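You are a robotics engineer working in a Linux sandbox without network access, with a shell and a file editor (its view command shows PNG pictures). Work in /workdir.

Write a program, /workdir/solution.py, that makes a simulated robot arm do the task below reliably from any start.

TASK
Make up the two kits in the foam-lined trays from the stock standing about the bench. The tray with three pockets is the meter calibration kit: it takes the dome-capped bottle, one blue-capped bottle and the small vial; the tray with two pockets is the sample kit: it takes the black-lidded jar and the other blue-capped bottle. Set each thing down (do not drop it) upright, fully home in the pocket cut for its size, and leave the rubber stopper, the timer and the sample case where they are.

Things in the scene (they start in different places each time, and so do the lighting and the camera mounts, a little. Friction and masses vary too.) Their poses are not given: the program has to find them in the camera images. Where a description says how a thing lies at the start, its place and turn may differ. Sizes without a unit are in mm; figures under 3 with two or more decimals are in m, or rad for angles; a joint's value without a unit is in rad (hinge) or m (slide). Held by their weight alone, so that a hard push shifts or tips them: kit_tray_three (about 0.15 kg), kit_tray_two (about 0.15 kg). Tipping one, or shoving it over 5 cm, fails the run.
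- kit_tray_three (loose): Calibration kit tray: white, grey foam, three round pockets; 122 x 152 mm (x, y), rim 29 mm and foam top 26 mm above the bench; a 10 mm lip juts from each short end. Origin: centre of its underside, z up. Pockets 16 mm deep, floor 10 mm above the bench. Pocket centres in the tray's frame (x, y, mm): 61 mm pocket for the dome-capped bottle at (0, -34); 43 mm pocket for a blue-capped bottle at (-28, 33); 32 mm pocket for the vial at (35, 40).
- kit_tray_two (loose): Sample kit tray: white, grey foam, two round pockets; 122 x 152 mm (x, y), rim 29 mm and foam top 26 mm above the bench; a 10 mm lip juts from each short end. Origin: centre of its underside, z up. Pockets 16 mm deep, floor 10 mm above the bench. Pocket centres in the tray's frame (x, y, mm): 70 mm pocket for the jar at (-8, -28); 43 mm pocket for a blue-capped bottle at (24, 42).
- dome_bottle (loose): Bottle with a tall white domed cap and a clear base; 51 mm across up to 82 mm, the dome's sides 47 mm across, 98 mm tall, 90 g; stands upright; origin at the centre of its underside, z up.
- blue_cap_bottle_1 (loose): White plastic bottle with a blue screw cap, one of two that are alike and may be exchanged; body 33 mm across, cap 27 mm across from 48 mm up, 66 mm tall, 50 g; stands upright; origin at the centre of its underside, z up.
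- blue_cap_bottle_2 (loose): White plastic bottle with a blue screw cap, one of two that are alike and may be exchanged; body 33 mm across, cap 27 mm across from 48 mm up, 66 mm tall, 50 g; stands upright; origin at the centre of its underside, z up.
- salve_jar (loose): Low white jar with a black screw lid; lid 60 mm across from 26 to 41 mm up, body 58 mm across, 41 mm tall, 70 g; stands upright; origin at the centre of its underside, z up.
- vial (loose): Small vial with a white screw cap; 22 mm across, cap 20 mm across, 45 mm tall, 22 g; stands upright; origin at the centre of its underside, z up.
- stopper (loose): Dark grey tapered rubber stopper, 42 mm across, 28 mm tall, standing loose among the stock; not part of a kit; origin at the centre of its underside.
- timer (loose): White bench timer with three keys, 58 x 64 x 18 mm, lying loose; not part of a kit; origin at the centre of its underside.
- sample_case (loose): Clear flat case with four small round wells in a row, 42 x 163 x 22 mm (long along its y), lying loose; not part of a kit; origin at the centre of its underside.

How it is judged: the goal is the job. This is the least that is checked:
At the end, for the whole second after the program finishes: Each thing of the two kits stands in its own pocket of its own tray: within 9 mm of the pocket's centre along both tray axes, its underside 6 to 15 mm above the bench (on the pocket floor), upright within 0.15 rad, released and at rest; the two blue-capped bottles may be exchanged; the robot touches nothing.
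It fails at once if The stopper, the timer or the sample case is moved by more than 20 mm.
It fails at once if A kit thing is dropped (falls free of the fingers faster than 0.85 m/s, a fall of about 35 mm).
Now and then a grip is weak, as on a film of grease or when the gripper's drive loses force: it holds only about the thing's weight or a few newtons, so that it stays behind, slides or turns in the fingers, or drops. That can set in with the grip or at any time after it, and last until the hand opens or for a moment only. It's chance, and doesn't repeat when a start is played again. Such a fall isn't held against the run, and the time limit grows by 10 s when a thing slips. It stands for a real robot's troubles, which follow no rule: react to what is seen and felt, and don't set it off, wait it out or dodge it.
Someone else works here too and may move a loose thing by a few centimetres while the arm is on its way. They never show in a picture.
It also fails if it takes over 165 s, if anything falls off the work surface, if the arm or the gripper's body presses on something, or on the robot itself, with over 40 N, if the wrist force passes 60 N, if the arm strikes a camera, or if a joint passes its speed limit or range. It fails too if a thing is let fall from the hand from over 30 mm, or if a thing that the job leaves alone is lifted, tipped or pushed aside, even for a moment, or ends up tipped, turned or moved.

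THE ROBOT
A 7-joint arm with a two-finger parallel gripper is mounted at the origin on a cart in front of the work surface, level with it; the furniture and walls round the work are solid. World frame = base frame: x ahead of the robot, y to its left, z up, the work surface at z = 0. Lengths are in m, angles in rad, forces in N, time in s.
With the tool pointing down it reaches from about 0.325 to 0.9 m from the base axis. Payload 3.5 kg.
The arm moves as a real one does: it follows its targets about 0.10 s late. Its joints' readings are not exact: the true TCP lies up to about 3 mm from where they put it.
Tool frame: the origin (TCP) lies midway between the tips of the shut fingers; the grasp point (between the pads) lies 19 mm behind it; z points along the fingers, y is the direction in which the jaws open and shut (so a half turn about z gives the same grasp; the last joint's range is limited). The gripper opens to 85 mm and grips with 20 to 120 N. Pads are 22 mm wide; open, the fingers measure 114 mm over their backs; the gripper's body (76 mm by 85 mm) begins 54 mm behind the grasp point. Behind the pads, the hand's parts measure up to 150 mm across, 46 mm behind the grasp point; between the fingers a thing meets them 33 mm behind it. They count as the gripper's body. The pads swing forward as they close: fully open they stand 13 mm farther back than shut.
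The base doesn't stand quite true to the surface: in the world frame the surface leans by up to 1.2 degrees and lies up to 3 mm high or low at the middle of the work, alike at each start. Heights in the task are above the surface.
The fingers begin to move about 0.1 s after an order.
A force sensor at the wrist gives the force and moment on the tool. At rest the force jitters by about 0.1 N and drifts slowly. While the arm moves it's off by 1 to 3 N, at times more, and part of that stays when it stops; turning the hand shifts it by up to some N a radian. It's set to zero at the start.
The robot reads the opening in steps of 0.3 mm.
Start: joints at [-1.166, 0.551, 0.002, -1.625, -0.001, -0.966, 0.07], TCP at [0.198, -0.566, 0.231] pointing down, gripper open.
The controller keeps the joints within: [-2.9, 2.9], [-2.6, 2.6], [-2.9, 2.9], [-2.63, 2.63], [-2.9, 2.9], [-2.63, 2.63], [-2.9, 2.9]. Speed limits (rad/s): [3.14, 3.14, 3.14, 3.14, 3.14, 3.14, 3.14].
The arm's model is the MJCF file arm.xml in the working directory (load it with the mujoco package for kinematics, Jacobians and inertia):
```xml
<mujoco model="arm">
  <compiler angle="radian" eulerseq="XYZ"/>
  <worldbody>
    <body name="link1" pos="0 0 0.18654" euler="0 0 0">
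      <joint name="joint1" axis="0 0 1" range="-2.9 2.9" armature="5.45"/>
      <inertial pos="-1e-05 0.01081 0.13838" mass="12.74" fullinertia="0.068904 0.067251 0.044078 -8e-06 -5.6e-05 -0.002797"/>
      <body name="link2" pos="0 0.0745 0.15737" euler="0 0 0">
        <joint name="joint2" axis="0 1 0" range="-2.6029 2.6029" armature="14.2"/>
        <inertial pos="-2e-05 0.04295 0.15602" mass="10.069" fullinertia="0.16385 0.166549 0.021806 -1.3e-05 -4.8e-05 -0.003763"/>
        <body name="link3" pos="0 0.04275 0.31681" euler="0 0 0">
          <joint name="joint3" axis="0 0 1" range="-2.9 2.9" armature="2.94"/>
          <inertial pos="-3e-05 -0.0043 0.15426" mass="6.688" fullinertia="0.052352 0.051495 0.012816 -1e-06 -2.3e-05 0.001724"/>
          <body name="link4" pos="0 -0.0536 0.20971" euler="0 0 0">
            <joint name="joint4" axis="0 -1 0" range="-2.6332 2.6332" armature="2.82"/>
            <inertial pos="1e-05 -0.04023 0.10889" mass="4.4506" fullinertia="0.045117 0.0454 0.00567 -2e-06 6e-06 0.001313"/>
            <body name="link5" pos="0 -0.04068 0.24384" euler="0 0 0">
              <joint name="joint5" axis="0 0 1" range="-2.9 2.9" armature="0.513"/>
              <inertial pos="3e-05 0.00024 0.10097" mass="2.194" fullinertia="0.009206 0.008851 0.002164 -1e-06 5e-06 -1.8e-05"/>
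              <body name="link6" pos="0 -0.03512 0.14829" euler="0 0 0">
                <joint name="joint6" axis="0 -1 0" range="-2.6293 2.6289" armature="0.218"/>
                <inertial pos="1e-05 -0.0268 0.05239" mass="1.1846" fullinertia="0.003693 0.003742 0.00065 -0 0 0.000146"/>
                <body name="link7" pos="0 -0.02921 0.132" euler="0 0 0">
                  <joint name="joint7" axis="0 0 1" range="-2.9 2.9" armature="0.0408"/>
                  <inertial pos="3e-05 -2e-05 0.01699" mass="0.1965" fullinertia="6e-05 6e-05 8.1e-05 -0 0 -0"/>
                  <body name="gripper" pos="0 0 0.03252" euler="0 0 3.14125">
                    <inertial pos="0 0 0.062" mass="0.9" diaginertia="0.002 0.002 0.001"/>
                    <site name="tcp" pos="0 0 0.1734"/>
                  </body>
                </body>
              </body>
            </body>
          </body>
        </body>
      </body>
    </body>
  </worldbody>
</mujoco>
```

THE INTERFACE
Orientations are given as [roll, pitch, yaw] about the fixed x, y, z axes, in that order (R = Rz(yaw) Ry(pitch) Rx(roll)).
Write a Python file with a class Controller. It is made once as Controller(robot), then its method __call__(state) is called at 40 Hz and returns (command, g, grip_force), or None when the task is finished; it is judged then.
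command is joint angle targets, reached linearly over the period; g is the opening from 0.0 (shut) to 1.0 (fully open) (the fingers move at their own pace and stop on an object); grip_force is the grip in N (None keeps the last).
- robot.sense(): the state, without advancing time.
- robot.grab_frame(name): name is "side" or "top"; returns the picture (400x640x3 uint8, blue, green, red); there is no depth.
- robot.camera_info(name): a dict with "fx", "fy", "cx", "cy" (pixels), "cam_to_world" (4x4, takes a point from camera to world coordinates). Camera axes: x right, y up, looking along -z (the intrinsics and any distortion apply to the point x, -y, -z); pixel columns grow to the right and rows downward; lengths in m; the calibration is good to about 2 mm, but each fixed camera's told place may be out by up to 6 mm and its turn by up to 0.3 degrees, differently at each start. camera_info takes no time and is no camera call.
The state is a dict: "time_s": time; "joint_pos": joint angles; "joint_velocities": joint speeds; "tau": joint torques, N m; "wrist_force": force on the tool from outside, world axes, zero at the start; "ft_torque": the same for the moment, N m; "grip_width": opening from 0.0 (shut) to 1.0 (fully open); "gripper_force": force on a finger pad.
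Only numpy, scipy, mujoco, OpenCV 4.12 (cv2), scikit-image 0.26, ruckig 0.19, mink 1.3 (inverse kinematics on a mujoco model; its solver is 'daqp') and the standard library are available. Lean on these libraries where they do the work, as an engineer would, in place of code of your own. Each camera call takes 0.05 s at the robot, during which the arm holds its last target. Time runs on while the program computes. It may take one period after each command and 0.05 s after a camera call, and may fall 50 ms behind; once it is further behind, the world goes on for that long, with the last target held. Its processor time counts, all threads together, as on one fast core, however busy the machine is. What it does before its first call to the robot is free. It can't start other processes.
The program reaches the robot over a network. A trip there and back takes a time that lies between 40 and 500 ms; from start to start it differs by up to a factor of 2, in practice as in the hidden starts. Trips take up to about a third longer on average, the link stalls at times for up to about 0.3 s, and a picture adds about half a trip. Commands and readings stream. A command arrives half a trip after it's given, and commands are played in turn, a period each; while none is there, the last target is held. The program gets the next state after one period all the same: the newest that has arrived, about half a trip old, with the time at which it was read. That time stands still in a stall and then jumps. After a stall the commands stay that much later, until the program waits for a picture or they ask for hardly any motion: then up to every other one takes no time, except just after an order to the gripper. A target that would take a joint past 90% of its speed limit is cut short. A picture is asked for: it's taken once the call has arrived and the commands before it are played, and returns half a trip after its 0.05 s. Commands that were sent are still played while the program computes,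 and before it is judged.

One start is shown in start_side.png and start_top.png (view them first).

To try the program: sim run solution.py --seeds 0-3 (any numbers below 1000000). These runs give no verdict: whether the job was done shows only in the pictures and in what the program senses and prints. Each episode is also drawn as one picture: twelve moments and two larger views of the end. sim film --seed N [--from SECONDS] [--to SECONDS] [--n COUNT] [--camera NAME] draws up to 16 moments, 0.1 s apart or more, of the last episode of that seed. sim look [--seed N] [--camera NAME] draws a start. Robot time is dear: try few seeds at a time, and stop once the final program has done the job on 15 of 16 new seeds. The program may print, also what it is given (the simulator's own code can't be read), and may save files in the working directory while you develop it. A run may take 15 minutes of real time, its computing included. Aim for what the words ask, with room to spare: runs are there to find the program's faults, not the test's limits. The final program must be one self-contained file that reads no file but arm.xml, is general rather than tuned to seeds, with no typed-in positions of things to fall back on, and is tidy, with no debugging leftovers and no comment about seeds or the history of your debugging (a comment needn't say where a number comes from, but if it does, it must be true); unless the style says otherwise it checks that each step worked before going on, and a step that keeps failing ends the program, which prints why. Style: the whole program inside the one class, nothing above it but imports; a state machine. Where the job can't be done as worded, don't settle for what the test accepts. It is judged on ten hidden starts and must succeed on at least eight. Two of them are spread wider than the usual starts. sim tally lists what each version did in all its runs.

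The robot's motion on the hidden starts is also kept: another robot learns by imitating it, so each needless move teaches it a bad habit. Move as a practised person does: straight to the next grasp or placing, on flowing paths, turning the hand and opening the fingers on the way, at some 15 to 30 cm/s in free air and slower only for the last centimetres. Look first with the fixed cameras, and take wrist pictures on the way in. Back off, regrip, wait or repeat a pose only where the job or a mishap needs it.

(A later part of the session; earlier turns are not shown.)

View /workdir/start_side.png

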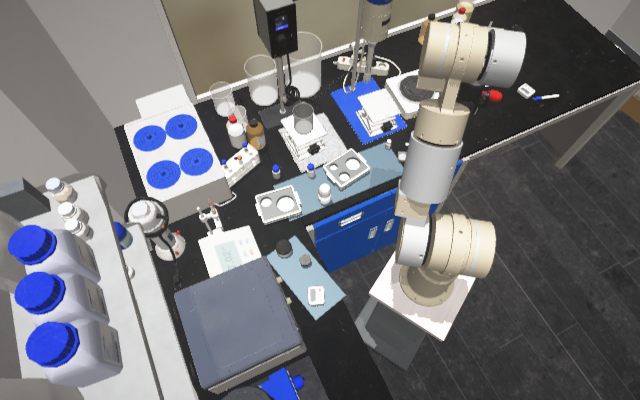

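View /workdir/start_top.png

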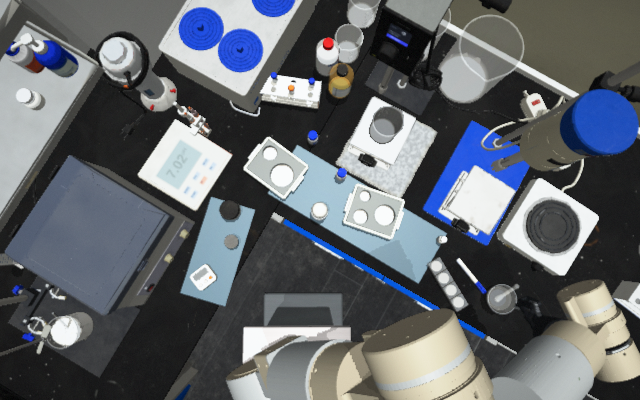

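```bash
cd /workdir; cat > dev/exp_body.py <<'E'

import mujoco, mink, pickle
class Controller(Per):
    def __init__(s,robot):
        s.r=robot; s.m=mujoco.MjModel.from_xml_path('arm.xml'); s.cfg=mink.Configuration(s.m); s.dat=mujoco.MjData(s.m)
        s.task=mink.FrameTask('tcp','site',1.0,0.5); s.post=mink.PostureTask(s.m,[0,0,.02,0,.002,0,0]); s.post.set_target(np.zeros(7))
        s.gen=s.run(); s.log=[]; s.g=1.; s.f=30; s.pics=[]; s.tag=''
    def fk(s,q):
        s.dat.qpos[:]=q; mujoco.mj_kinematics(s.m,s.dat); R=s.dat.site_xmat[0].reshape(3,3); return np.r_[s.dat.site_xpos[0],np.arctan2(R[1,0],R[0,0])]
    def ik(s,p):
        s.task.set_target(mink.SE3.from_rotation_and_translation(mink.SO3.from_rpy_radians(np.pi,0,p[3]),p[:3]))
        for _ in range(2): s.cfg.integrate_inplace(mink.solve_ik(s.cfg,[s.task,s.post],.025,'daqp',damping=1e-6),.025)
        s.p=p.copy()
    def mv(s,p,v=.2,lin=False):
        a=s.p.copy();p=np.array(p,float); T=np.linalg.norm(p[:3]-a[:3])/v; n=int((T if lin else max(.5,T*1.5))*40)+1
        for i in range(1,n+1):
            u=i/n; s.ik(a+(p-a)*(u if lin else u*u*(3-2*u))); yield
    def wait(s,t):
        for _ in range(int(t*40)): yield
    def snap(s):
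        d={}
        for n in s.CAMERAS:
            d[n]=s.r.grab_frame(n); i=s.r.camera_info(n); d[n+'_K']=[i['fx'],i['fy'],i['cx'],i['cy']]; d[n+'_T']=i['cam_to_world']
        d['q']=s.st['joint_pos'];d['tag']=s.tag;s.pics.append(d); return d
    def run(s):
        s.cfg.update(s.st['joint_pos']); s.p=s.fk(s.st['joint_pos']); print(s.p)
        Per.__init__(s,s.snap()); s.calibrate(); area=s._area(); out={}
        for k in s.TRAYS:
            out[k]=s.find_tray(k,area)[0][0]; l=s._turn(area[:,:2]-out[k][:2],-out[k][2]);area=area[(abs(l)>(.065,.08)).any(1)]
        s.share(out.items());out={k:s._refine(k,q,s.CAMERAS)[0] for k,q in out.items()}
        for k in s.THINGS: out[k]=s.find(k,area)[0][0]
        print(out); s.tag='idle'; yield from s.wait(1)
        for k,tr,i,h,z in(('vial','three',2,.045,.025),('jar','two',0,.041,.022),('blue','three',1,.066,.028),('dome','three',0,.098,.056)):
            x,y=out[k][:2]; yaw=np.arctan2(y-.63,x-.09)%(2*np.pi); yaw+=np.pi*np.round((s.p[3]-yaw)/np.pi)
            s.tag=k+' go'; s.g=1.
            yield from s.mv([x,y,.2,yaw]); yield from s.mv([x,y,h+.03,yaw]); s.tag=k+' hover'; yield from s.wait(.3); s.snap()
            yield from s.mv([x,y,z,yaw],.08); yield from s.wait(.3); s.g=0; s.tag=k+' close'; yield from s.wait(1.5); s.snap()
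            s.tag=k+' carry'; yield from s.mv([x,y,z+.12,yaw])
            x,y=out[tr][:2]+s._turn(np.array(s.TRAYS[tr][i][1:3]),out[tr][2])
            yield from s.mv([x,y,z+.12,yaw]); yield from s.mv([x,y,z+.045,yaw]); yield from s.wait(.3); s.tag=k+' over'; s.snap(); yield from s.wait(.3)
            s.tag=k+' down'; f0=s.st['wrist_force'][2]
            for _ in s.mv([x,y,z,yaw],.01,True):
                if s.st['wrist_force'][2]-f0>3: break
                yield
            s.tag=k+' rest'; yield from s.wait(.8); print(k,(s.fk(s.st['joint_pos'])-[x,y,z,yaw])*1e3,s.st['wrist_force'],s.st['grip_width']*85)
            s.g=min(1,s.st['grip_width']+.2); s.tag=k+' open'; yield from s.wait(.8); s.tag=k+' up'; yield from s.mv([x,y,.2,yaw])
        yield from s.mv([.25,-.4,.25,yaw]); s.snap()
    def __call__(s,st):
        s.st=st
        try: next(s.gen)
        except StopIteration:
            pickle.dump((s.log,s.pics),open('data/exp.pk','wb')); return None
        s.log.append(dict(st,tag=s.tag,cmd=s.p.copy(),tcp=s.fk(st['joint_pos']),qc=s.cfg.q.copy(),g=s.g))
        return s.cfg.q.copy(),s.g,s.f
E
cat dev/per.py dev/exp_body.py > dev/exp.py; time sim run dev/exp.py --seeds 2; python -c "import matplotlib"
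```

```text
seed 2: ran (82.97 s, 0.67 s of it while the program computed)
  peaks (forces smoothed over 0.04 s; joint_speed as a share of its limit): {'wrist_N': 52.49, 'joint_speed': 0.23}; upsets: ['dome_bottle was moved 19 mm at 15.4 s']
  printed:
    [ 0.19881594 -0.56511326  0.22578104 -1.23369275]
    {'three': array([ 0.58084904,  0.07867379, -0.50059265]), 'two': array([ 0.46591212, -0.22095668, -0.76959265]), 'vial': array([0.4603, 0.1457, 0.    ]), 'jar': array([0.3999, 0.1821, 0.    ]), 'blue': array([ 0.3334, -0.2997,  0.    ]), 'dome': array([ 0.7004, -0.0373,  0.    ]), 'stopper': array([ 0.5006, -0.0692,  0.    ])}
    vial [ 2.19154158 -0.52895007  8.80717172 -0.06172254] [-2.85831056  1.22842051 28.40201559] 17.581264637002338
    jar [ 1.02908101 -1.42613009 16.09711541 -0.58538822] [-3.74546677  6.27445166 52.08638103] 54.11733021077283
    blue [ 0.39577575 -0.2058654   7.01479028  0.01442446] [-4.04341034  0.21720879 23.77204413] 29.668384074941446
    dome [ 0.86801796  0.51459359 25.32843189  0.25432264] [-3.46667954  2.77898687 19.93582954] 40.93138173302108
seed 2 drawn, picture: /workdir/pics/film_27_2.png
1 run

real	3m36.821s
user	0m0.052s
sys	0m0.004s
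Traceback (most recent call last):
  File "<string>", line 1, in <module>
    import matplotlib
ModuleNotFoundError: No module named 'matplotlib'
```

View /workdir/pics/film_27_2.png

```bash
cd /workdir; cat > dev/e.py <<'E'
import pickle,numpy as np,cv2
np.set_printoptions(precision=2,suppress=True,linewidth=220)
L,P=pickle.load(open('data/exp.pk','rb'))
def show(l): print('%.3f %-10s cmd %s err %s F %s T %s w %.1f gf %.1f'%(l['time_s'],l['tag'],(l['cmd'][:3]*1e3).round(1),((l['tcp']-l['cmd'])[:3]*1e3).round(1),l['wrist_force'],l['ft_torque']*100,l['grip_width']*85,l['gripper_force']))
for i,l in enumerate(L):
    t=l['tag']; nxt=L[min(i+14,len(L)-1)]['tag'];pr=L[max(i-1,0)]['tag']
    if t!=pr: k=0
    k=k+1 if i else 0
    if t.startswith(('vial','idle')):
        if k%12==1 or (t=='vial close' and k<40 and k%2) or (t=='vial down' and nxt!=t) or (t=='vial rest' and k<18) or (t=='vial open' and k<20 and k%2): show(l)
    elif t!=pr or (t.endswith('down') and nxt!=t and k%2) or (t.endswith('rest') and k<14 and k%2): show(l)
ims=[np.hstack([p['top'][60:360,130:530],p['side'][60:360,200:500]]) for p in P[1:13]]
cv2.imwrite('pics/a.png',np.vstack([np.hstack(ims[i:i+3]) for i in range(0,12,3)]))
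E
python dev/e.py
```

View /workdir/pics/a.png

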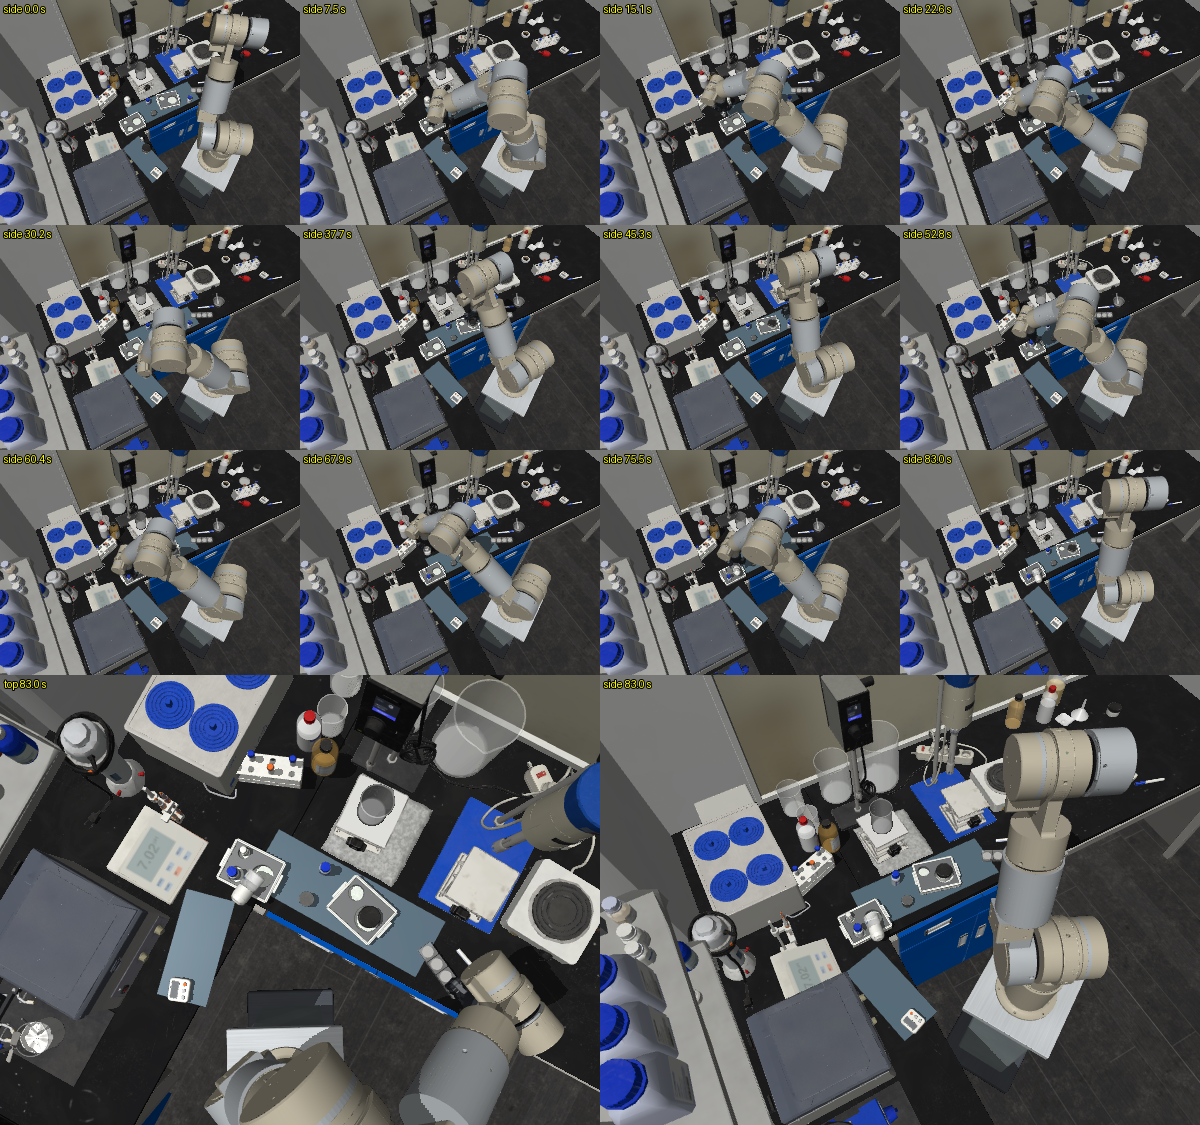

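```text
0.967 idle       cmd [ 198.8 -565.1  225.8] err [ 0.1  0.  -0. ] F [0.18 0.07 0.04] T [ 0.94 -0.86  0.52] w 84.9 gf 0.0
1.275 idle       cmd [ 198.8 -565.1  225.8] err [-0.3  1.  -4.3] F [-0.01  0.48 -0.8 ] T [ 3.32  0.88 -0.88] w 84.9 gf 0.0
1.567 idle       cmd [ 198.8 -565.1  225.8] err [ 0.2  0.  -0.5] F [ 0.29  0.14 -0.21] T [ 0.96 -2.32 -0.13] w 84.9 gf 0.0
1.875 idle       cmd [ 198.8 -565.1  225.8] err [ 0.2 -0.1  0. ] F [ 0.1  -0.35 -0.2 ] T [-0.13 -1.39  0.45] w 84.9 gf 0.0
1.950 vial go    cmd [ 198.8 -565.1  225.8] err [ 0.2 -0.2  0. ] F [ 0.05 -0.18 -0.19] T [ 1.33 -1.66  0.59] w 84.9 gf 0.0
2.242 vial go    cmd [ 201.3 -558.4  225.5] err [-2.2 -6.  -0.2] F [-0.39  0.57 -0.3 ] T [ 3.8  -0.35  0.13] w 84.9 gf 0.0
2.542 vial go    cmd [ 207.6 -541.3  224.9] err [ -5.8 -15.8   0.5] F [ 0.13 -0.19 -0.1 ] T [-0.02 -1.29  0.7 ] w 84.9 gf 0.0
2.842 vial go    cmd [ 217.2 -515.   224. ] err [ -8.8 -24.    1. ] F [-0.01 -0.33 -0.79] T [ 0.42 -0.94 -0.66] w 84.9 gf 0.0
3.142 vial go    cmd [ 229.9 -480.7  222.7] err [-11.4 -31.2   1.4] F [ 0.07 -0.77  0.16] T [ 0.38 -0.5   0.39] w 84.9 gf 0.0
3.442 vial go    cmd [ 245.  -439.7  221.2] err [-13.6 -37.2   1.6] F [-0.09  0.02  0.55] T [ 1.11 -0.96 -0.03] w 84.9 gf 0.0
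3.742 vial go    cmd [ 262.1 -393.2  219.5] err [-15.4 -42.2   1.8] F [ 0.2  -0.76 -0.08] T [ 0.65 -0.83  0.68] w 84.9 gf 0.0
4.042 vial go    cmd [ 280.7 -342.4  217.7] err [-16.8 -46.    2. ] F [ 1.42 -0.64 -0.52] T [ 0.16 -0.43  0.99] w 84.9 gf 0.0
4.342 vial go    cmd [ 300.5 -288.6  215.8] err [-17.8 -48.8   2.4] F [ 0.66 -0.09 -0.  ] T [ 0.71 -0.35  0.2 ] w 84.9 gf 0.0
4.642 vial go    cmd [ 321.  -233.1  213.7] err [-18.3 -50.5   2.7] F [ 0.39 -0.46  0.8 ] T [ 1.57 -1.21  0.77] w 84.9 gf 0.0
4.942 vial go    cmd [ 341.6 -177.   211.7] err [-18.4 -51.    2.9] F [ 0.34 -0.36 -0.32] T [ 1.82 -1.26  0.69] w 84.9 gf 0.0
5.242 vial go    cmd [ 361.9 -121.7  209.7] err [-18.1 -50.2   2.9] F [ 0.33  0.19 -0.53] T [ 1.11 -0.51  0.1 ] w 84.9 gf 0.0
5.542 vial go    cmd [381.6 -68.3 207.8] err [-17.3 -48.4   3.3] F [-0.71 -0.11  0.62] T [ 1.32 -2.68  0.46] w 84.9 gf 0.0
5.842 vial go    cmd [400.  -18.2 205.9] err [-16.9 -45.3   2.9] F [0.03 0.03 0.52] T [ 1.67 -0.49  0.28] w 84.9 gf 0.0
6.150 vial go    cmd [416.8  27.5 204.3] err [-14.6 -39.8   2.6] F [ 0.04  0.82 -0.24] T [ 2.14 -0.15 -0.06] w 84.9 gf 0.0
6.442 vial go    cmd [431.5  67.5 202.8] err [-13.3 -35.9   2.3] F [0.5  0.43 0.28] T [ 1.42 -0.52  0.76] w 84.9 gf 0.0
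6.742 vial go    cmd [443.7 100.6 201.6] err [-10.9 -29.7   1.4] F [ 1.16  0.12 -0.27] T [ 2.39 -0.97  0.57] w 84.9 gf 0.0
7.042 vial go    cmd [452.9 125.5 200.7] err [ -8.2 -22.3   0.7] F [ 0.24  0.39 -0.18] T [ 1.45 -1.53 -0.83] w 84.9 gf 0.0
7.342 vial go    cmd [458.5 140.9 200.2] err [ -5.  -13.7   0.4] F [-0.65  0.3  -0.36] T [ 2.05 -1.03 -0.33] w 84.9 gf 0.0
7.650 vial go    cmd [460.3 145.7 199.7] err [-1.4 -3.8  0.3] F [ 0.02 -0.27 -0.07] T [ 2.82 -1.15  0.09] w 84.9 gf 0.0
7.942 vial go    cmd [460.3 145.7 166.1] err [ 0.4  0.  33. ] F [-0.24 -0.35  0.56] T [ 0.32  1.78 -0.32] w 84.9 gf 0.0
8.242 vial go    cmd [460.3 145.7 108.9] err [ 0.4  0.1 51.9] F [0.12 0.4  0.07] T [ 0.85 -0.28 -0.55] w 84.9 gf 0.0
8.550 vial go    cmd [460.3 145.7  75.3] err [-0.3  0.  26.2] F [ 0.86  0.42 -0.75] T [ 1.41 -1.31  0.63] w 84.9 gf 0.0
8.600 vial hover cmd [460.3 145.7  75. ] err [-0.5 -0.  18.4] F [ 0.84 -0.08 -1.09] T [ 1.05 -0.76  0.26] w 84.9 gf 0.0
8.892 vial hover cmd [460.3 145.7  74.9] err [-0.2  0.1 -0.6] F [0.27 0.04 0.2 ] T [ 0.25 -0.79  0.2 ] w 84.9 gf 0.0
9.617 vial hover cmd [460.3 145.7  61.4] err [ 0.2  0.2 14. ] F [ 0.13 -0.06 -0.13] T [ 0.83 -0.48 -0.22] w 84.9 gf 0.0
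10.000 vial hover cmd [460.3 145.7  38.6] err [ 0.7  0.4 26.5] F [-0.13  0.28  0.96] T [ 1.43 -0.97 -0.06] w 84.9 gf 0.0
10.292 vial hover cmd [460.3 145.7  25.1] err [-0.3  0.1 16.9] F [ 0.44 -0.4  -0.47] T [ 1.6  -0.71  0.54] w 84.9 gf 0.0
10.608 vial hover cmd [460.3 145.7  25. ] err [-0.4  0.1  0.3] F [ 0.33 -0.2  -0.49] T [ 0.82 -0.88 -0.31] w 84.9 gf 0.0
10.650 vial close cmd [460.3 145.7  25. ] err [-0.3  0.1 -0.2] F [ 0.37  0.13 -0.36] T [ 1.03 -0.83  0.66] w 84.9 gf 0.0
10.700 vial close cmd [460.3 145.7  25. ] err [-0.2 -0.  -0.2] F [ 0.63  0.43 -0.11] T [ 0.08 -0.2  -0.21] w 84.9 gf 0.0
10.758 vial close cmd [460.3 145.7  25. ] err [ 0.1 -0.   0. ] F [0.42 0.32 0.05] T [ 0.66 -1.91  0.3 ] w 84.9 gf 0.0
10.800 vial close cmd [460.3 145.7  25. ] err [ 0.  -0.  -0.1] F [0.26 0.03 0.24] T [ 1.78 -0.4  -0.21] w 84.9 gf 0.0
10.850 vial close cmd [460.3 145.7  25. ] err [-0.  -0.1 -0.1] F [ 0.3  -0.18 -0.03] T [0.6  0.17 0.03] w 84.9 gf 0.0
10.900 vial close cmd [460.3 145.7  25. ] err [ 0.1 -0.  -0. ] F [ 0.48 -0.01  0.15] T [ 0.66 -1.94  0.14] w 84.9 gf 0.0
10.958 vial close cmd [460.3 145.7  25. ] err [ 0. -0. -0.] F [ 0.39 -0.21 -0.2 ] T [ 1.4  -0.71  0.16] w 78.3 gf 0.0
10.992 vial close cmd [460.3 145.7  25. ] err [ 0. -0. -0.] F [ 0.67 -0.16 -0.14] T [ 0.86 -0.6   0.47] w 73.9 gf 0.0
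11.042 vial close cmd [460.3 145.7  25. ] err [ 0.1 -0.1 -0. ] F [0.41 0.09 0.08] T [ 0.82 -0.94  0.03] w 67.0 gf 0.0
11.100 vial close cmd [460.3 145.7  25. ] err [ 0. -0.  0.] F [ 0.28  0.09 -0.07] T [ 1.78 -0.88  0.7 ] w 58.8 gf 0.0
11.142 vial close cmd [460.3 145.7  25. ] err [ 0.1 -0.   0. ] F [ 0.47 -0.16 -0.21] T [ 1.37 -0.97 -0.58] w 52.7 gf 0.0
11.200 vial close cmd [460.3 145.7  25. ] err [ 0.1 -0.   0. ] F [0.45 0.15 0.18] T [ 0.87 -0.82  0.29] w 43.7 gf 0.0
11.250 vial close cmd [460.3 145.7  25. ] err [-0.  -0.1  0. ] F [ 0.14  0.11 -0.28] T [ 0.79 -0.95  0.45] w 36.0 gf 0.0
11.308 vial close cmd [460.3 145.7  25. ] err [-0.  -0.1  0. ] F [ 0.37 -0.17  0.31] T [ 1.14 -0.45  0.13] w 26.6 gf 0.0
11.358 vial close cmd [460.3 145.7  25. ] err [-0.  -0.1  0. ] F [ 0.22 -0.16  2.07] T [ 2.01 -0.42  0.08] w 18.7 gf 7.7
11.392 vial close cmd [460.3 145.7  25. ] err [ 0.3 -0.   0.2] F [ 1.13 -0.21 -0.06] T [  2.52 -10.11   0.47] w 17.6 gf 30.5
11.458 vial close cmd [460.3 145.7  25. ] err [0.2 0.  0.1] F [ 0.12 -0.13  1.69] T [-3.69  4.34  0.1 ] w 17.6 gf 30.7
11.500 vial close cmd [460.3 145.7  25. ] err [ 0.1 -0.   0.2] F [ 0.07 -0.3   1.28] T [ 3.43 -3.41  0.61] w 17.6 gf 30.7
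11.558 vial close cmd [460.3 145.7  25. ] err [ 0.1 -0.   0.1] F [ 0.2  -0.03  1.92] T [0.55 0.91 0.49] w 17.6 gf 30.8
11.608 vial close cmd [460.3 145.7  25. ] err [ 0.1 -0.   0.1] F [0.09 0.09 1.46] T [0.19 0.07 0.16] w 17.6 gf 30.7
11.850 vial close cmd [460.3 145.7  25. ] err [ 0.1 -0.   0.1] F [ 0.31 -0.06  1.8 ] T [ 1.02 -0.36  0.31] w 17.6 gf 30.7
12.158 vial carry cmd [460.3 145.7  25.3] err [ 0.1 -0.  -0.1] F [ 0.23 -0.15  1.54] T [0.56 0.13 0.39] w 17.6 gf 30.7
12.967 vial carry cmd [460.3 145.7  59. ] err [ -0.4  -0.2 -32.6] F [ 0.65 -0.09 -0.78] T [ 2.38 -2.55  0.08] w 17.6 gf 30.5
13.267 vial carry cmd [460.3 145.7 115.3] err [ -0.4  -0.3 -48.9] F [ 0.53  1.61 -0.72] T [ 0.84 -1.27 -0.64] w 17.6 gf 30.5
13.558 vial carry cmd [460.3 145.7 145. ] err [  0.1  -0.2 -23.3] F [0.28 0.21 0.05] T [ 1.15 -0.04  0.31] w 17.6 gf 30.5
13.858 vial carry cmd [481.8 139.5 145. ] err [-21.    6.1   1.2] F [ 0.03 -0.14 -0.58] T [2.48 2.92 0.05] w 17.6 gf 30.5
14.158 vial carry cmd [531.4 125.4 145. ] err [-45.7  13.   -0.5] F [0.8  0.03 0.65] T [2.4  1.58 0.08] w 17.6 gf 30.5
14.450 vial carry cmd [586.6 109.6 145. ] err [-51.6  14.3  -1.2] F [ 0.08  0.08 -0.19] T [ 1.89 -0.68  0.12] w 17.6 gf 30.5
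14.750 vial carry cmd [624.9  98.6 145. ] err [-35.6   9.4  -2.2] F [ 0.62 -0.09  0.4 ] T [ 0.68 -3.55 -0.82] w 17.6 gf 30.5
15.058 vial carry cmd [630.8  97.  132.4] err [-4.8  0.3  9.7] F [ 0.29 -0.25 -0.14] T [-0.64 -4.75 -0.53] w 17.6 gf 30.5
15.358 vial carry cmd [630.8  97.   79.1] err [ 1.3  0.1 50.2] F [-0.2   0.83  1.5 ] T [-0.52 -1.35 -0.22] w 17.6 gf 30.5
15.658 vial carry cmd [630.8  97.   70. ] err [-2.  -0.2  3.6] F [ 0.52  0.4  -1.24] T [ 1.5  -1.19 -0.27] w 17.6 gf 30.5
15.808 vial over  cmd [630.8  97.   70. ] err [-0.9 -0.2 -1.4] F [ 0.24  0.41 -0.22] T [ 0.48 -1.75  0.31] w 17.6 gf 30.5
16.617 vial down  cmd [630.8  97.   69.8] err [0.  0.2 0.3] F [-0.12  0.21 -0.3 ] T [ 0.67 -0.29 -0.15] w 17.6 gf 30.5
16.792 vial down  cmd [630.8  97.   66.8] err [-0.   0.2  3.2] F [ 0.38  0.04 -0.19] T [ 0.67 -0.38 -0.55] w 17.6 gf 30.5
17.225 vial down  cmd [630.8  97.   63.8] err [0.4 0.1 4. ] F [ 0.27  0.42 -0.31] T [ 1.14 -1.33  0.22] w 17.6 gf 30.5
17.517 vial down  cmd [630.8  97.   60.8] err [ 0.1 -0.   3.8] F [ 0.32  0.01 -0.12] T [ 1.08 -0.72  0.39] w 17.6 gf 30.5
17.808 vial down  cmd [630.8  97.   57.8] err [ 0.  -0.   3.9] F [ 0.23  0.17 -0.04] T [ 0.26 -0.61 -0.09] w 17.6 gf 30.5
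18.108 vial down  cmd [630.8  97.   54.8] err [ 0.  -0.   3.9] F [ 0.23  0.25 -0.09] T [ 0.31 -0.29  0.74] w 17.6 gf 30.5
18.417 vial down  cmd [630.8  97.   51.9] err [ 0.  -0.   3.8] F [ 0.01 -0.07 -0.08] T [ 0.48 -0.51 -0.37] w 17.6 gf 30.5
18.708 vial down  cmd [630.8  97.   48.9] err [ 0.  -0.   3.9] F [ 0.31  0.27 -0.  ] T [ 0.43 -0.7  -0.18] w 17.6 gf 30.5
18.967 vial down  cmd [630.8  97.   45.9] err [ 0.  -0.   4.3] F [ 0.31  0.56 -0.23] T [ 0.37 -0.53  0.22] w 17.6 gf 30.5
19.325 vial down  cmd [630.8  97.   42.9] err [-0.  -0.   3.9] F [-0.05  0.31 -0.02] T [ 0.56 -0.36  0.32] w 17.6 gf 30.5
19.625 vial down  cmd [630.8  97.   39.9] err [0. 0. 4.] F [-0.03 -0.09 -0.49] T [ 0.86 -0.5   0.16] w 17.6 gf 30.5
19.917 vial down  cmd [630.8  97.   36.9] err [0.  0.  4.1] F [-0.02  0.14 -0.31] T [ 1.01 -0.39 -0.3 ] w 17.6 gf 30.5
20.217 vial down  cmd [630.8  97.   34. ] err [0.  0.  4.1] F [-0.    0.13 -0.26] T [ 0.72 -0.9  -0.04] w 17.6 gf 30.5
20.267 vial down  cmd [630.8  97.   33.5] err [ 0.  -0.   4.1] F [ 0.13  0.3  -0.54] T [ 0.74 -1.27  0.26] w 17.6 gf 30.5
20.292 vial down  cmd [630.8  97.   33.2] err [ 0.  -0.1  4.1] F [ 0.02 -0.18 -0.27] T [ 0.93 -1.12  0.04] w 17.6 gf 30.5
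20.317 vial down  cmd [630.8  97.   33. ] err [ 0.  -0.1  4.1] F [ 0.18  0.1  -0.06] T [ 0.84 -1.07 -0.43] w 17.6 gf 30.5
20.350 vial down  cmd [630.8  97.   32.7] err [ 0.  -0.1  4. ] F [ 0.15 -0.19 -0.23] T [ 0.99 -1.43  0.37] w 17.6 gf 30.5
20.375 vial down  cmd [630.8  97.   32.5] err [ 0.  -0.1  4. ] F [ 0.29 -0.02 -0.62] T [ 0.74 -1.24 -0.09] w 17.6 gf 30.5
20.392 vial down  cmd [630.8  97.   32.2] err [ 0.  -0.1  4.1] F [ 0.15  0.22 -0.43] T [ 1.18 -1.05  0.56] w 17.6 gf 30.5
20.417 vial down  cmd [630.8  97.   32. ] err [ 0.  -0.1  4.1] F [ 0.   -0.04 -0.27] T [ 0.38 -1.27 -0.13] w 17.6 gf 30.5
20.442 vial down  cmd [630.8  97.   31.7] err [ 0.  -0.1  4.1] F [0.17 0.12 0.04] T [ 0.82 -0.68  0.2 ] w 17.6 gf 30.5
20.475 vial down  cmd [630.8  97.   31.5] err [ 0.  -0.1  4. ] F [ 0.36  0.08 -0.13] T [ 0.97 -0.95  0.  ] w 17.6 gf 30.5
20.500 vial down  cmd [630.8  97.   31.2] err [ 0.  -0.1  4. ] F [ 0.21  0.22 -0.25] T [ 1.02 -0.71 -0.19] w 17.6 gf 30.5
20.517 vial down  cmd [630.8  97.   31. ] err [ 0.  -0.1  4.1] F [ 0.03 -0.13 -0.36] T [ 0.58 -0.99 -0.3 ] w 17.6 gf 30.5
20.542 vial down  cmd [630.8  97.   30.7] err [ 0.  -0.1  4.1] F [ 0.47 -0.02 -0.54] T [ 0.62 -0.27  0.04] w 17.6 gf 30.5
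20.567 vial down  cmd [630.8  97.   30.5] err [ 0.  -0.1  4.1] F [ 0.25 -0.16 -0.7 ] T [ 0.48 -0.84 -0.13] w 17.6 gf 30.5
20.600 vial down  cmd [630.8  97.   30.2] err [ 0.  -0.1  4. ] F [0.2  0.35 1.3 ] T [ 2.16 -1.05 -0.68] w 17.6 gf 30.8
20.625 vial rest  cmd [630.8  97.   30. ] err [ 0.2 -0.1  4.2] F [-0.61  0.03  4.65] T [-0.74 14.78 -0.18] w 17.6 gf 31.2
20.642 vial rest  cmd [630.8  97.   30. ] err [ 0.3 -0.1  4.2] F [0.24 0.25 3.66] T [-0.31  6.67 -0.29] w 17.6 gf 31.1
20.675 vial rest  cmd [630.8  97.   30. ] err [ 0.4 -0.2  4.2] F [-0.54  0.51  7.29] T [ 3.79 15.33 -0.13] w 17.6 gf 31.6
20.683 vial rest  cmd [630.8  97.   30. ] err [ 0.4 -0.2  4.2] F [-0.53  0.46  8.26] T [ 3.71 19.46 -0.2 ] w 17.6 gf 31.7
20.725 vial rest  cmd [630.8  97.   30. ] err [ 0.6 -0.2  4.1] F [-0.75  0.52 10.7 ] T [ 2.27 27.55 -0.71] w 17.6 gf 32.1
20.742 vial rest  cmd [630.8  97.   30. ] err [ 0.7 -0.2  4.1] F [-1.25  0.42 12.06] T [ 3.6  30.44 -0.06] w 17.6 gf 32.2
20.767 vial rest  cmd [630.8  97.   30. ] err [ 0.8 -0.2  4.1] F [-1.16  0.59 13.53] T [ 5.69 35.05  0.34] w 17.6 gf 32.5
20.800 vial rest  cmd [630.8  97.   30. ] err [ 1.  -0.3  4. ] F [-1.56  0.53 15.72] T [ 7.58 38.81 -0.34] w 17.6 gf 32.8
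20.825 vial rest  cmd [630.8  97.   30. ] err [ 1.1 -0.3  4. ] F [-2.13  0.79 17.51] T [ 8.24 43.21 -0.19] w 17.6 gf 33.0
20.833 vial rest  cmd [630.8  97.   30. ] err [ 1.1 -0.3  4. ] F [-1.9   0.62 17.6 ] T [ 9.4  45.32 -0.04] w 17.6 gf 33.1
20.867 vial rest  cmd [630.8  97.   30. ] err [ 1.2 -0.4  4. ] F [-2.4   0.47 20.22] T [11.32 55.71 -0.94] w 17.6 gf 33.4
20.892 vial rest  cmd [630.8  97.   30. ] err [ 1.3 -0.4  4. ] F [-2.29  0.6  21.16] T [ 8.89 52.    0.17] w 17.6 gf 33.5
20.908 vial rest  cmd [630.8  97.   30. ] err [ 1.4 -0.4  3.9] F [-2.49  0.65 22.3 ] T [ 8.09 55.17 -0.52] w 17.6 gf 33.7
20.933 vial rest  cmd [630.8  97.   30. ] err [ 1.6 -0.4  3.9] F [-2.28  0.99 24.4 ] T [10.22 57.76 -0.38] w 17.6 gf 34.0
20.967 vial rest  cmd [630.8  97.   30. ] err [ 1.8 -0.5  3.9] F [-2.38  0.7  26.03] T [12.62 58.24 -0.46] w 17.6 gf 34.2
20.992 vial rest  cmd [630.8  97.   30. ] err [ 1.9 -0.5  3.9] F [-2.74  0.91 27.08] T [12.84 59.43 -0.15] w 17.6 gf 34.4
21.017 vial rest  cmd [630.8  97.   30. ] err [ 2.1 -0.5  3.8] F [-2.44  1.33 28.58] T [12.98 60.72 -0.65] w 17.6 gf 34.6
21.217 vial rest  cmd [630.8  97.   30. ] err [ 2.2 -0.5  3.8] F [-2.75  1.5  28.36] T [11.27 63.75 -1.19] w 17.6 gf 34.6
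21.425 vial open  cmd [630.8  97.   30. ] err [ 2.2 -0.5  3.8] F [-2.86  1.23 28.4 ] T [11.05 64.06 -1.42] w 17.6 gf 34.6
21.467 vial open  cmd [630.8  97.   30. ] err [ 2.2 -0.5  3.8] F [-2.89  1.16 28.26] T [11.11 64.13 -0.33] w 17.6 gf 34.6
21.517 vial open  cmd [630.8  97.   30. ] err [ 2.2 -0.5  3.8] F [-2.93  1.   28.28] T [10.75 63.74 -0.3 ] w 17.6 gf 34.6
21.575 vial open  cmd [630.8  97.   30. ] err [ 2.2 -0.5  3.8] F [-2.93  1.17 28.23] T [11.03 63.64 -0.87] w 17.6 gf 34.6
21.625 vial open  cmd [630.8  97.   30. ] err [ 2.2 -0.5  3.8] F [-2.71  1.23 28.31] T [10.4  63.53 -0.82] w 17.6 gf 34.6
21.667 vial open  cmd [630.8  97.   30. ] err [ 2.2 -0.5  3.8] F [-2.66  0.91 22.81] T [ 9.24 49.02 -0.57] w 18.1 gf 20.8
21.725 vial open  cmd [630.8  97.   30. ] err [ 0.9 -0.2  1.3] F [ 0.23  0.09 -0.24] T [ 1.93 -2.2  -0.32] w 26.1 gf 0.0
21.775 vial open  cmd [630.8  97.   30. ] err [-0.5 -0.4 -0.3] F [-0.63  0.13 -0.86] T [ 1.95  4.17 -0.06] w 33.2 gf 0.0
21.825 vial open  cmd [630.8  97.   30. ] err [-0.1 -0.6  0. ] F [ 0.6  -0.51  0.24] T [ 0.06 -1.74 -0.03] w 34.6 gf 0.0
21.867 vial open  cmd [630.8  97.   30. ] err [-0.  -0.6 -0.1] F [ 0.85 -0.34  0.26] T [ 1.28 -4.15  0.18] w 34.6 gf 0.0
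22.017 vial open  cmd [630.8  97.   30. ] err [-0.2 -0.6 -0.1] F [ 0.37 -0.63  0.01] T [ 0.25 -0.23  0.21] w 34.6 gf 0.0
22.225 vial up    cmd [630.8  97.   30.2] err [-0.3 -0.2 -0.5] F [ 0.44 -0.1  -0.03] T [ 1.29 -0.3   0.41] w 34.6 gf 0.0
22.508 vial up    cmd [630.8  97.   56.5] err [ -0.5  -0.  -26.7] F [ 0.45 -0.05 -0.36] T [ 1.31 -2.84  0.03] w 34.6 gf 0.0
22.817 vial up    cmd [630.8  97.  110.1] err [ -0.    0.2 -48.7] F [ 0.73 -0.    0.07] T [ 1.48 -0.98 -0.69] w 34.6 gf 0.0
23.125 vial up    cmd [630.8  97.  165.7] err [  0.3   0.1 -46.9] F [-0.29 -0.39  0.6 ] T [ 0.68 -0.62  0.05] w 34.6 gf 0.0
23.425 vial up    cmd [630.8  97.  198.4] err [  0.4   0.1 -24.7] F [ 0.28 -0.15  0.36] T [ 1.44 -0.93 -0.17] w 34.6 gf 0.0
23.517 jar go     cmd [630.6  97.  200. ] err [  0.6   0.  -13.9] F [-0.15  0.19  0.72] T [ 0.88 -0.63  0.04] w 34.6 gf 0.0
26.342 jar hover  cmd [399.9 182.1  71. ] err [ 0.1  0.2 35. ] F [ 0.25  0.12 -0.53] T [ 1.19 -0.68 -0.56] w 84.9 gf 0.0
28.358 jar close  cmd [399.9 182.1  22. ] err [-0.  -0.1 -0.1] F [ 0.08 -0.07  0.19] T [ 1.21 -1.16  0.29] w 84.9 gf 0.0
29.867 jar carry  cmd [399.9 182.1  22.3] err [0.5 0.1 0.3] F [0.01 0.21 7.21] T [ 3.01  7.67 -0.78] w 54.1 gf 32.2
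35.333 jar over   cmd [ 440.7 -235.5   67. ] err [-0.3  0.8 11.2] F [ 0.33 -0.09 -1.63] T [ 0.75 -1.33  0.8 ] w 54.1 gf 31.2
36.192 jar down   cmd [ 440.7 -235.5   66.8] err [0.2 0.  0.5] F [ 0.22  0.23 -0.61] T [ 0.38 -1.01  0.07] w 54.1 gf 31.2
39.133 jar down   cmd [ 440.7 -235.5   37.4] err [-0.  -0.   4.5] F [ 0.45  0.18 -0.74] T [ 0.42 -0.7  -0.03] w 54.1 gf 31.2
39.192 jar down   cmd [ 440.7 -235.5   36.9] err [-0.  -0.   4.4] F [ 0.19  0.26 -0.75] T [ 0.34 -0.31 -0.18] w 54.1 gf 31.2
39.242 jar down   cmd [ 440.7 -235.5   36.4] err [-0.  -0.   4.4] F [-0.01 -0.06 -0.76] T [ 0.49 -0.95  0.48] w 54.1 gf 31.2
39.283 jar down   cmd [ 440.7 -235.5   35.9] err [-0.  -0.   4.5] F [-0.05 -0.03 -1.06] T [ 0.41 -1.21  0.17] w 54.1 gf 31.2
39.333 jar down   cmd [ 440.7 -235.5   35.4] err [-0.  -0.   4.5] F [ 0.09 -0.36 -0.95] T [ 0.25 -1.34  0.83] w 54.1 gf 31.2
39.383 jar down   cmd [ 440.7 -235.5   34.9] err [-0.  -0.   4.5] F [ 0.21 -0.2  -0.46] T [ 1.14 -0.57  0.45] w 54.1 gf 31.2
39.433 jar down   cmd [ 440.7 -235.5   34.4] err [-0.  -0.   4.5] F [ 0.46  0.25 -0.78] T [ 1.02 -0.73  0.22] w 54.1 gf 31.2
39.458 jar rest   cmd [ 440.7 -235.5   34.2] err [-0.  -0.1  4.5] F [0.25 0.36 5.49] T [11.98 -3.57  0.16] w 54.1 gf 32.2
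39.508 jar rest   cmd [ 440.7 -235.5   34.2] err [ 0.1 -0.2  4.5] F [-0.12  0.59  7.81] T [20.31 11.16  0.17] w 54.1 gf 32.6
39.567 jar rest   cmd [ 440.7 -235.5   34.2] err [ 0.1 -0.2  4.3] F [-1.51  2.28 17.29] T [46.7  30.51  0.47] w 54.1 gf 34.1
39.608 jar rest   cmd [ 440.7 -235.5   34.2] err [ 0.3 -0.4  4.3] F [-1.6   2.19 20.63] T [45.87 37.83 -0.39] w 54.1 gf 34.7
39.667 jar rest   cmd [ 440.7 -235.5   34.2] err [ 0.4 -0.6  4.2] F [-2.15  2.69 27.3 ] T [60.89 49.01  0.44] w 54.1 gf 35.8
39.717 jar rest   cmd [ 440.7 -235.5   34.2] err [ 0.5 -0.7  4.2] F [-2.5   3.61 32.72] T [74.3  57.    0.32] w 54.1 gf 36.6
39.767 jar rest   cmd [ 440.7 -235.5   34.2] err [ 0.7 -0.9  4.1] F [-2.61  4.52 37.96] T [87.54 61.84  0.56] w 54.1 gf 37.5
40.258 jar open   cmd [ 440.7 -235.5   34.2] err [ 1.  -1.4  3.9] F [-3.75  6.27 52.09] T [119.89  80.63   0.29] w 54.1 gf 39.7
41.058 jar up     cmd [ 440.7 -235.5   34.4] err [-0.2 -0.1 -0.4] F [ 0.42  0.24 -0.19] T [ 1.01 -2.33 -0.59] w 71.1 gf 0.0
42.308 blue go    cmd [ 440.5 -235.6  200. ] err [ -0.    0.1 -15. ] F [0.31 0.06 0.99] T [ 1.02 -1.04  0.31] w 71.1 gf 0.0
44.058 blue hover cmd [ 333.4 -299.7   96. ] err [-2.3  1.7 30.2] F [-0.73  0.41 -1.62] T [3.09 4.65 0.4 ] w 84.9 gf 0.0
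46.483 blue close cmd [ 333.4 -299.7   28. ] err [-0.1  0.1 -0. ] F [ 0.16  0.16 -0.21] T [ 1.17 -0.5  -0.14] w 84.9 gf 0.0
47.975 blue carry cmd [ 333.4 -299.7   28.3] err [ 0.2 -0.2 -0.1] F [ 0.43 -0.04  4.14] T [ 1.84 -3.51  0.01] w 30.2 gf 30.1
53.942 blue over  cmd [572.1 121.1  73. ] err [-0.6 -0.2 -1.1] F [-0.05 -0.2  -0.66] T [ 0.46 -2.18 -0.15] w 29.7 gf 31.0
54.733 blue down  cmd [572.1 121.1  72.8] err [0.1 0.  0.4] F [ 0.3  -0.11 -0.47] T [ 0.97 -1.27  1.1 ] w 29.7 gf 31.0
58.433 blue down  cmd [572.1 121.1  36. ] err [0.  0.  2.7] F [ 0.22 -0.34 -0.29] T [ 0.29 -1.55 -0.62] w 29.7 gf 31.0
58.483 blue down  cmd [572.1 121.1  35.5] err [0.  0.  2.7] F [-0.05 -0.16 -0.59] T [ 0.44 -0.64  0.51] w 29.7 gf 31.0
58.542 blue down  cmd [572.1 121.1  35. ] err [ 0.  -0.   2.6] F [ 0.21  0.15 -0.05] T [ 0.33 -0.82 -0.47] w 29.7 gf 31.0
58.575 blue down  cmd [572.1 121.1  34.5] err [0.  0.  2.8] F [ 0.36  0.12 -0.39] T [ 0.54 -0.38  0.26] w 29.7 gf 31.0
58.633 blue down  cmd [572.1 121.1  34. ] err [0.  0.  2.7] F [ 0.14  0.06 -0.1 ] T [-0.08 -0.49 -0.34] w 29.7 gf 31.0
58.683 blue down  cmd [572.1 121.1  33.5] err [0.  0.  2.7] F [ 0.14  0.17 -0.31] T [ 0.49 -0.59 -0.12] w 29.7 gf 31.0
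58.742 blue down  cmd [572.1 121.1  33. ] err [0.  0.  2.6] F [-0.07  0.03 -0.63] T [ 0.8  -1.16 -0.09] w 29.7 gf 31.0
58.758 blue rest  cmd [572.1 121.1  32.7] err [ 0.  -0.   2.7] F [-0.1  -0.01  2.71] T [-5.41 -0.8   0.26] w 29.7 gf 31.3
58.808 blue rest  cmd [572.1 121.1  32.7] err [ 0.2 -0.2  2.6] F [-1.03 -0.01  6.16] T [-1.52 22.7   0.41] w 29.7 gf 31.6
58.858 blue rest  cmd [572.1 121.1  32.7] err [ 0.2 -0.2  2.5] F [-1.67 -0.01 11.5 ] T [-2.68 48.9   0.05] w 29.7 gf 32.2
58.908 blue rest  cmd [572.1 121.1  32.7] err [ 0.3 -0.2  2.4] F [-2.37  0.01 15.32] T [-2.1  65.54  0.36] w 29.7 gf 32.6
58.958 blue rest  cmd [572.1 121.1  32.7] err [ 0.3 -0.2  2.4] F [-3.34  0.39 20.1 ] T [ 7.6  90.21 -0.09] w 29.7 gf 33.1
59.000 blue rest  cmd [572.1 121.1  32.7] err [ 0.4 -0.2  2.3] F [-3.66  0.31 22.81] T [  9.13 103.32  -0.44] w 29.7 gf 33.4
59.050 blue rest  cmd [572.1 121.1  32.7] err [ 0.4 -0.2  2.3] F [-3.84  0.41 24.1 ] T [  7.25 109.08  -0.99] w 29.7 gf 33.6
59.558 blue open  cmd [572.1 121.1  32.7] err [ 0.4 -0.2  2.3] F [-4.04  0.22 23.77] T [  5.66 109.36  -0.81] w 29.7 gf 33.6
60.358 blue up    cmd [572.1 121.1  32.9] err [-0.1  0.  -0.4] F [-0.08 -0.22 -0.13] T [ 0.88 -1.1   0.06] w 46.7 gf 0.0
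61.642 dome go    cmd [572.2 120.9 200. ] err [  0.1   0.  -13.2] F [ 0.45 -0.33 -0.01] T [ 0.98 -1.1  -0.38] w 46.7 gf 0.0
63.725 dome hover cmd [700.4 -37.3 128. ] err [-0.1  0.1 40.4] F [0.58 0.13 0.46] T [-0.23 -0.53  0.14] w 84.9 gf 0.0
66.200 dome close cmd [700.4 -37.3  56. ] err [ 0.1 -0.1  0.1] F [ 0.22  0.31 -0.17] T [ 0.85 -1.05 -0.32] w 84.9 gf 0.0
67.700 dome carry cmd [700.4 -37.3  56.3] err [ 0.5 -0.1  0.2] F [1.01 0.89 5.01] T [  8.2  -17.32   1.32] w 40.9 gf 28.9
71.242 dome over  cmd [564.5  48.8 101. ] err [-1.3 -0.5 -2. ] F [-0.28  0.16 -1.61] T [ 1.04  2.77 -0.3 ] w 40.9 gf 28.4
72.033 dome down  cmd [564.5  48.8 100.8] err [ 0.3 -0.1  0.9] F [ 0.12  0.31 -0.7 ] T [ 1.    0.79 -0.29] w 40.9 gf 28.4
73.842 dome down  cmd [564.5  48.8  82.9] err [0.  0.1 2.7] F [-0.01  0.05 -0.65] T [ 1.21  0.81 -0.27] w 40.9 gf 28.4
73.900 dome down  cmd [564.5  48.8  82.4] err [0.  0.1 2.6] F [ 0.14 -0.06 -0.68] T [ 1.51  0.74 -0.5 ] w 40.9 gf 28.4
73.950 dome down  cmd [564.5  48.8  81.9] err [0.  0.1 2.6] F [ 0.22  0.23 -0.78] T [ 1.99  0.43 -0.12] w 40.9 gf 28.4
73.992 dome down  cmd [564.5  48.8  81.4] err [0.  0.1 2.7] F [ 0.05  0.09 -0.6 ] T [ 1.79  0.69 -0.3 ] w 40.9 gf 28.4
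74.042 dome down  cmd [564.5  48.8  80.9] err [0.  0.1 2.7] F [ 0.17  0.21 -0.67] T [ 1.53  0.86 -0.51] w 40.9 gf 28.4
74.100 dome down  cmd [564.5  48.8  80.4] err [0.  0.1 2.6] F [ 0.21  0.06 -0.61] T [1.8  0.67 0.  ] w 40.9 gf 28.4
74.142 dome down  cmd [564.5  48.8  79.9] err [0.  0.1 2.7] F [ 0.25  0.23 -0.76] T [ 1.28  0.95 -0.47] w 40.9 gf 28.4
74.200 dome rest  cmd [564.5  48.8  79.4] err [0.1 0.1 2.8] F [-0.37  1.02  3.85] T [ 3.51 15.73 -2.16] w 40.9 gf 29.2
74.242 dome rest  cmd [564.5  48.8  79.4] err [0.2 0.2 2.7] F [-0.85  1.38  6.36] T [ 4.88 24.86 -3.  ] w 40.9 gf 29.5
74.292 dome rest  cmd [564.5  48.8  79.4] err [0.4 0.3 2.5] F [-1.69  1.71 10.19] T [ 8.17 35.71 -3.21] w 40.9 gf 30.1
74.350 dome rest  cmd [564.5  48.8  79.4] err [0.5 0.3 2.3] F [-2.43  2.25 13.64] T [10.82 47.69 -4.62] w 40.9 gf 30.5
74.392 dome rest  cmd [564.5  48.8  79.4] err [0.7 0.4 2.2] F [-2.51  2.37 16.16] T [14.32 56.17 -5.11] w 40.9 gf 30.9
74.450 dome rest  cmd [564.5  48.8  79.4] err [0.8 0.5 2. ] F [-3.08  2.83 19.53] T [17.91 64.71 -6.8 ] w 40.9 gf 31.3
74.483 dome rest  cmd [564.5  48.8  79.4] err [0.9 0.5 2. ] F [-3.32  2.7  19.83] T [18.44 67.22 -7.  ] w 40.9 gf 31.3
74.983 dome open  cmd [564.5  48.8  79.4] err [0.9 0.5 2. ] F [-3.47  2.78 19.94] T [15.65 69.97 -6.2 ] w 40.9 gf 31.3
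75.792 dome up    cmd [564.5  48.8  79.6] err [-0.   0.4 -0.4] F [-0.27  0.11 -0.09] T [ 1.33 -0.6  -0.08] w 58.0 gf 0.0
```

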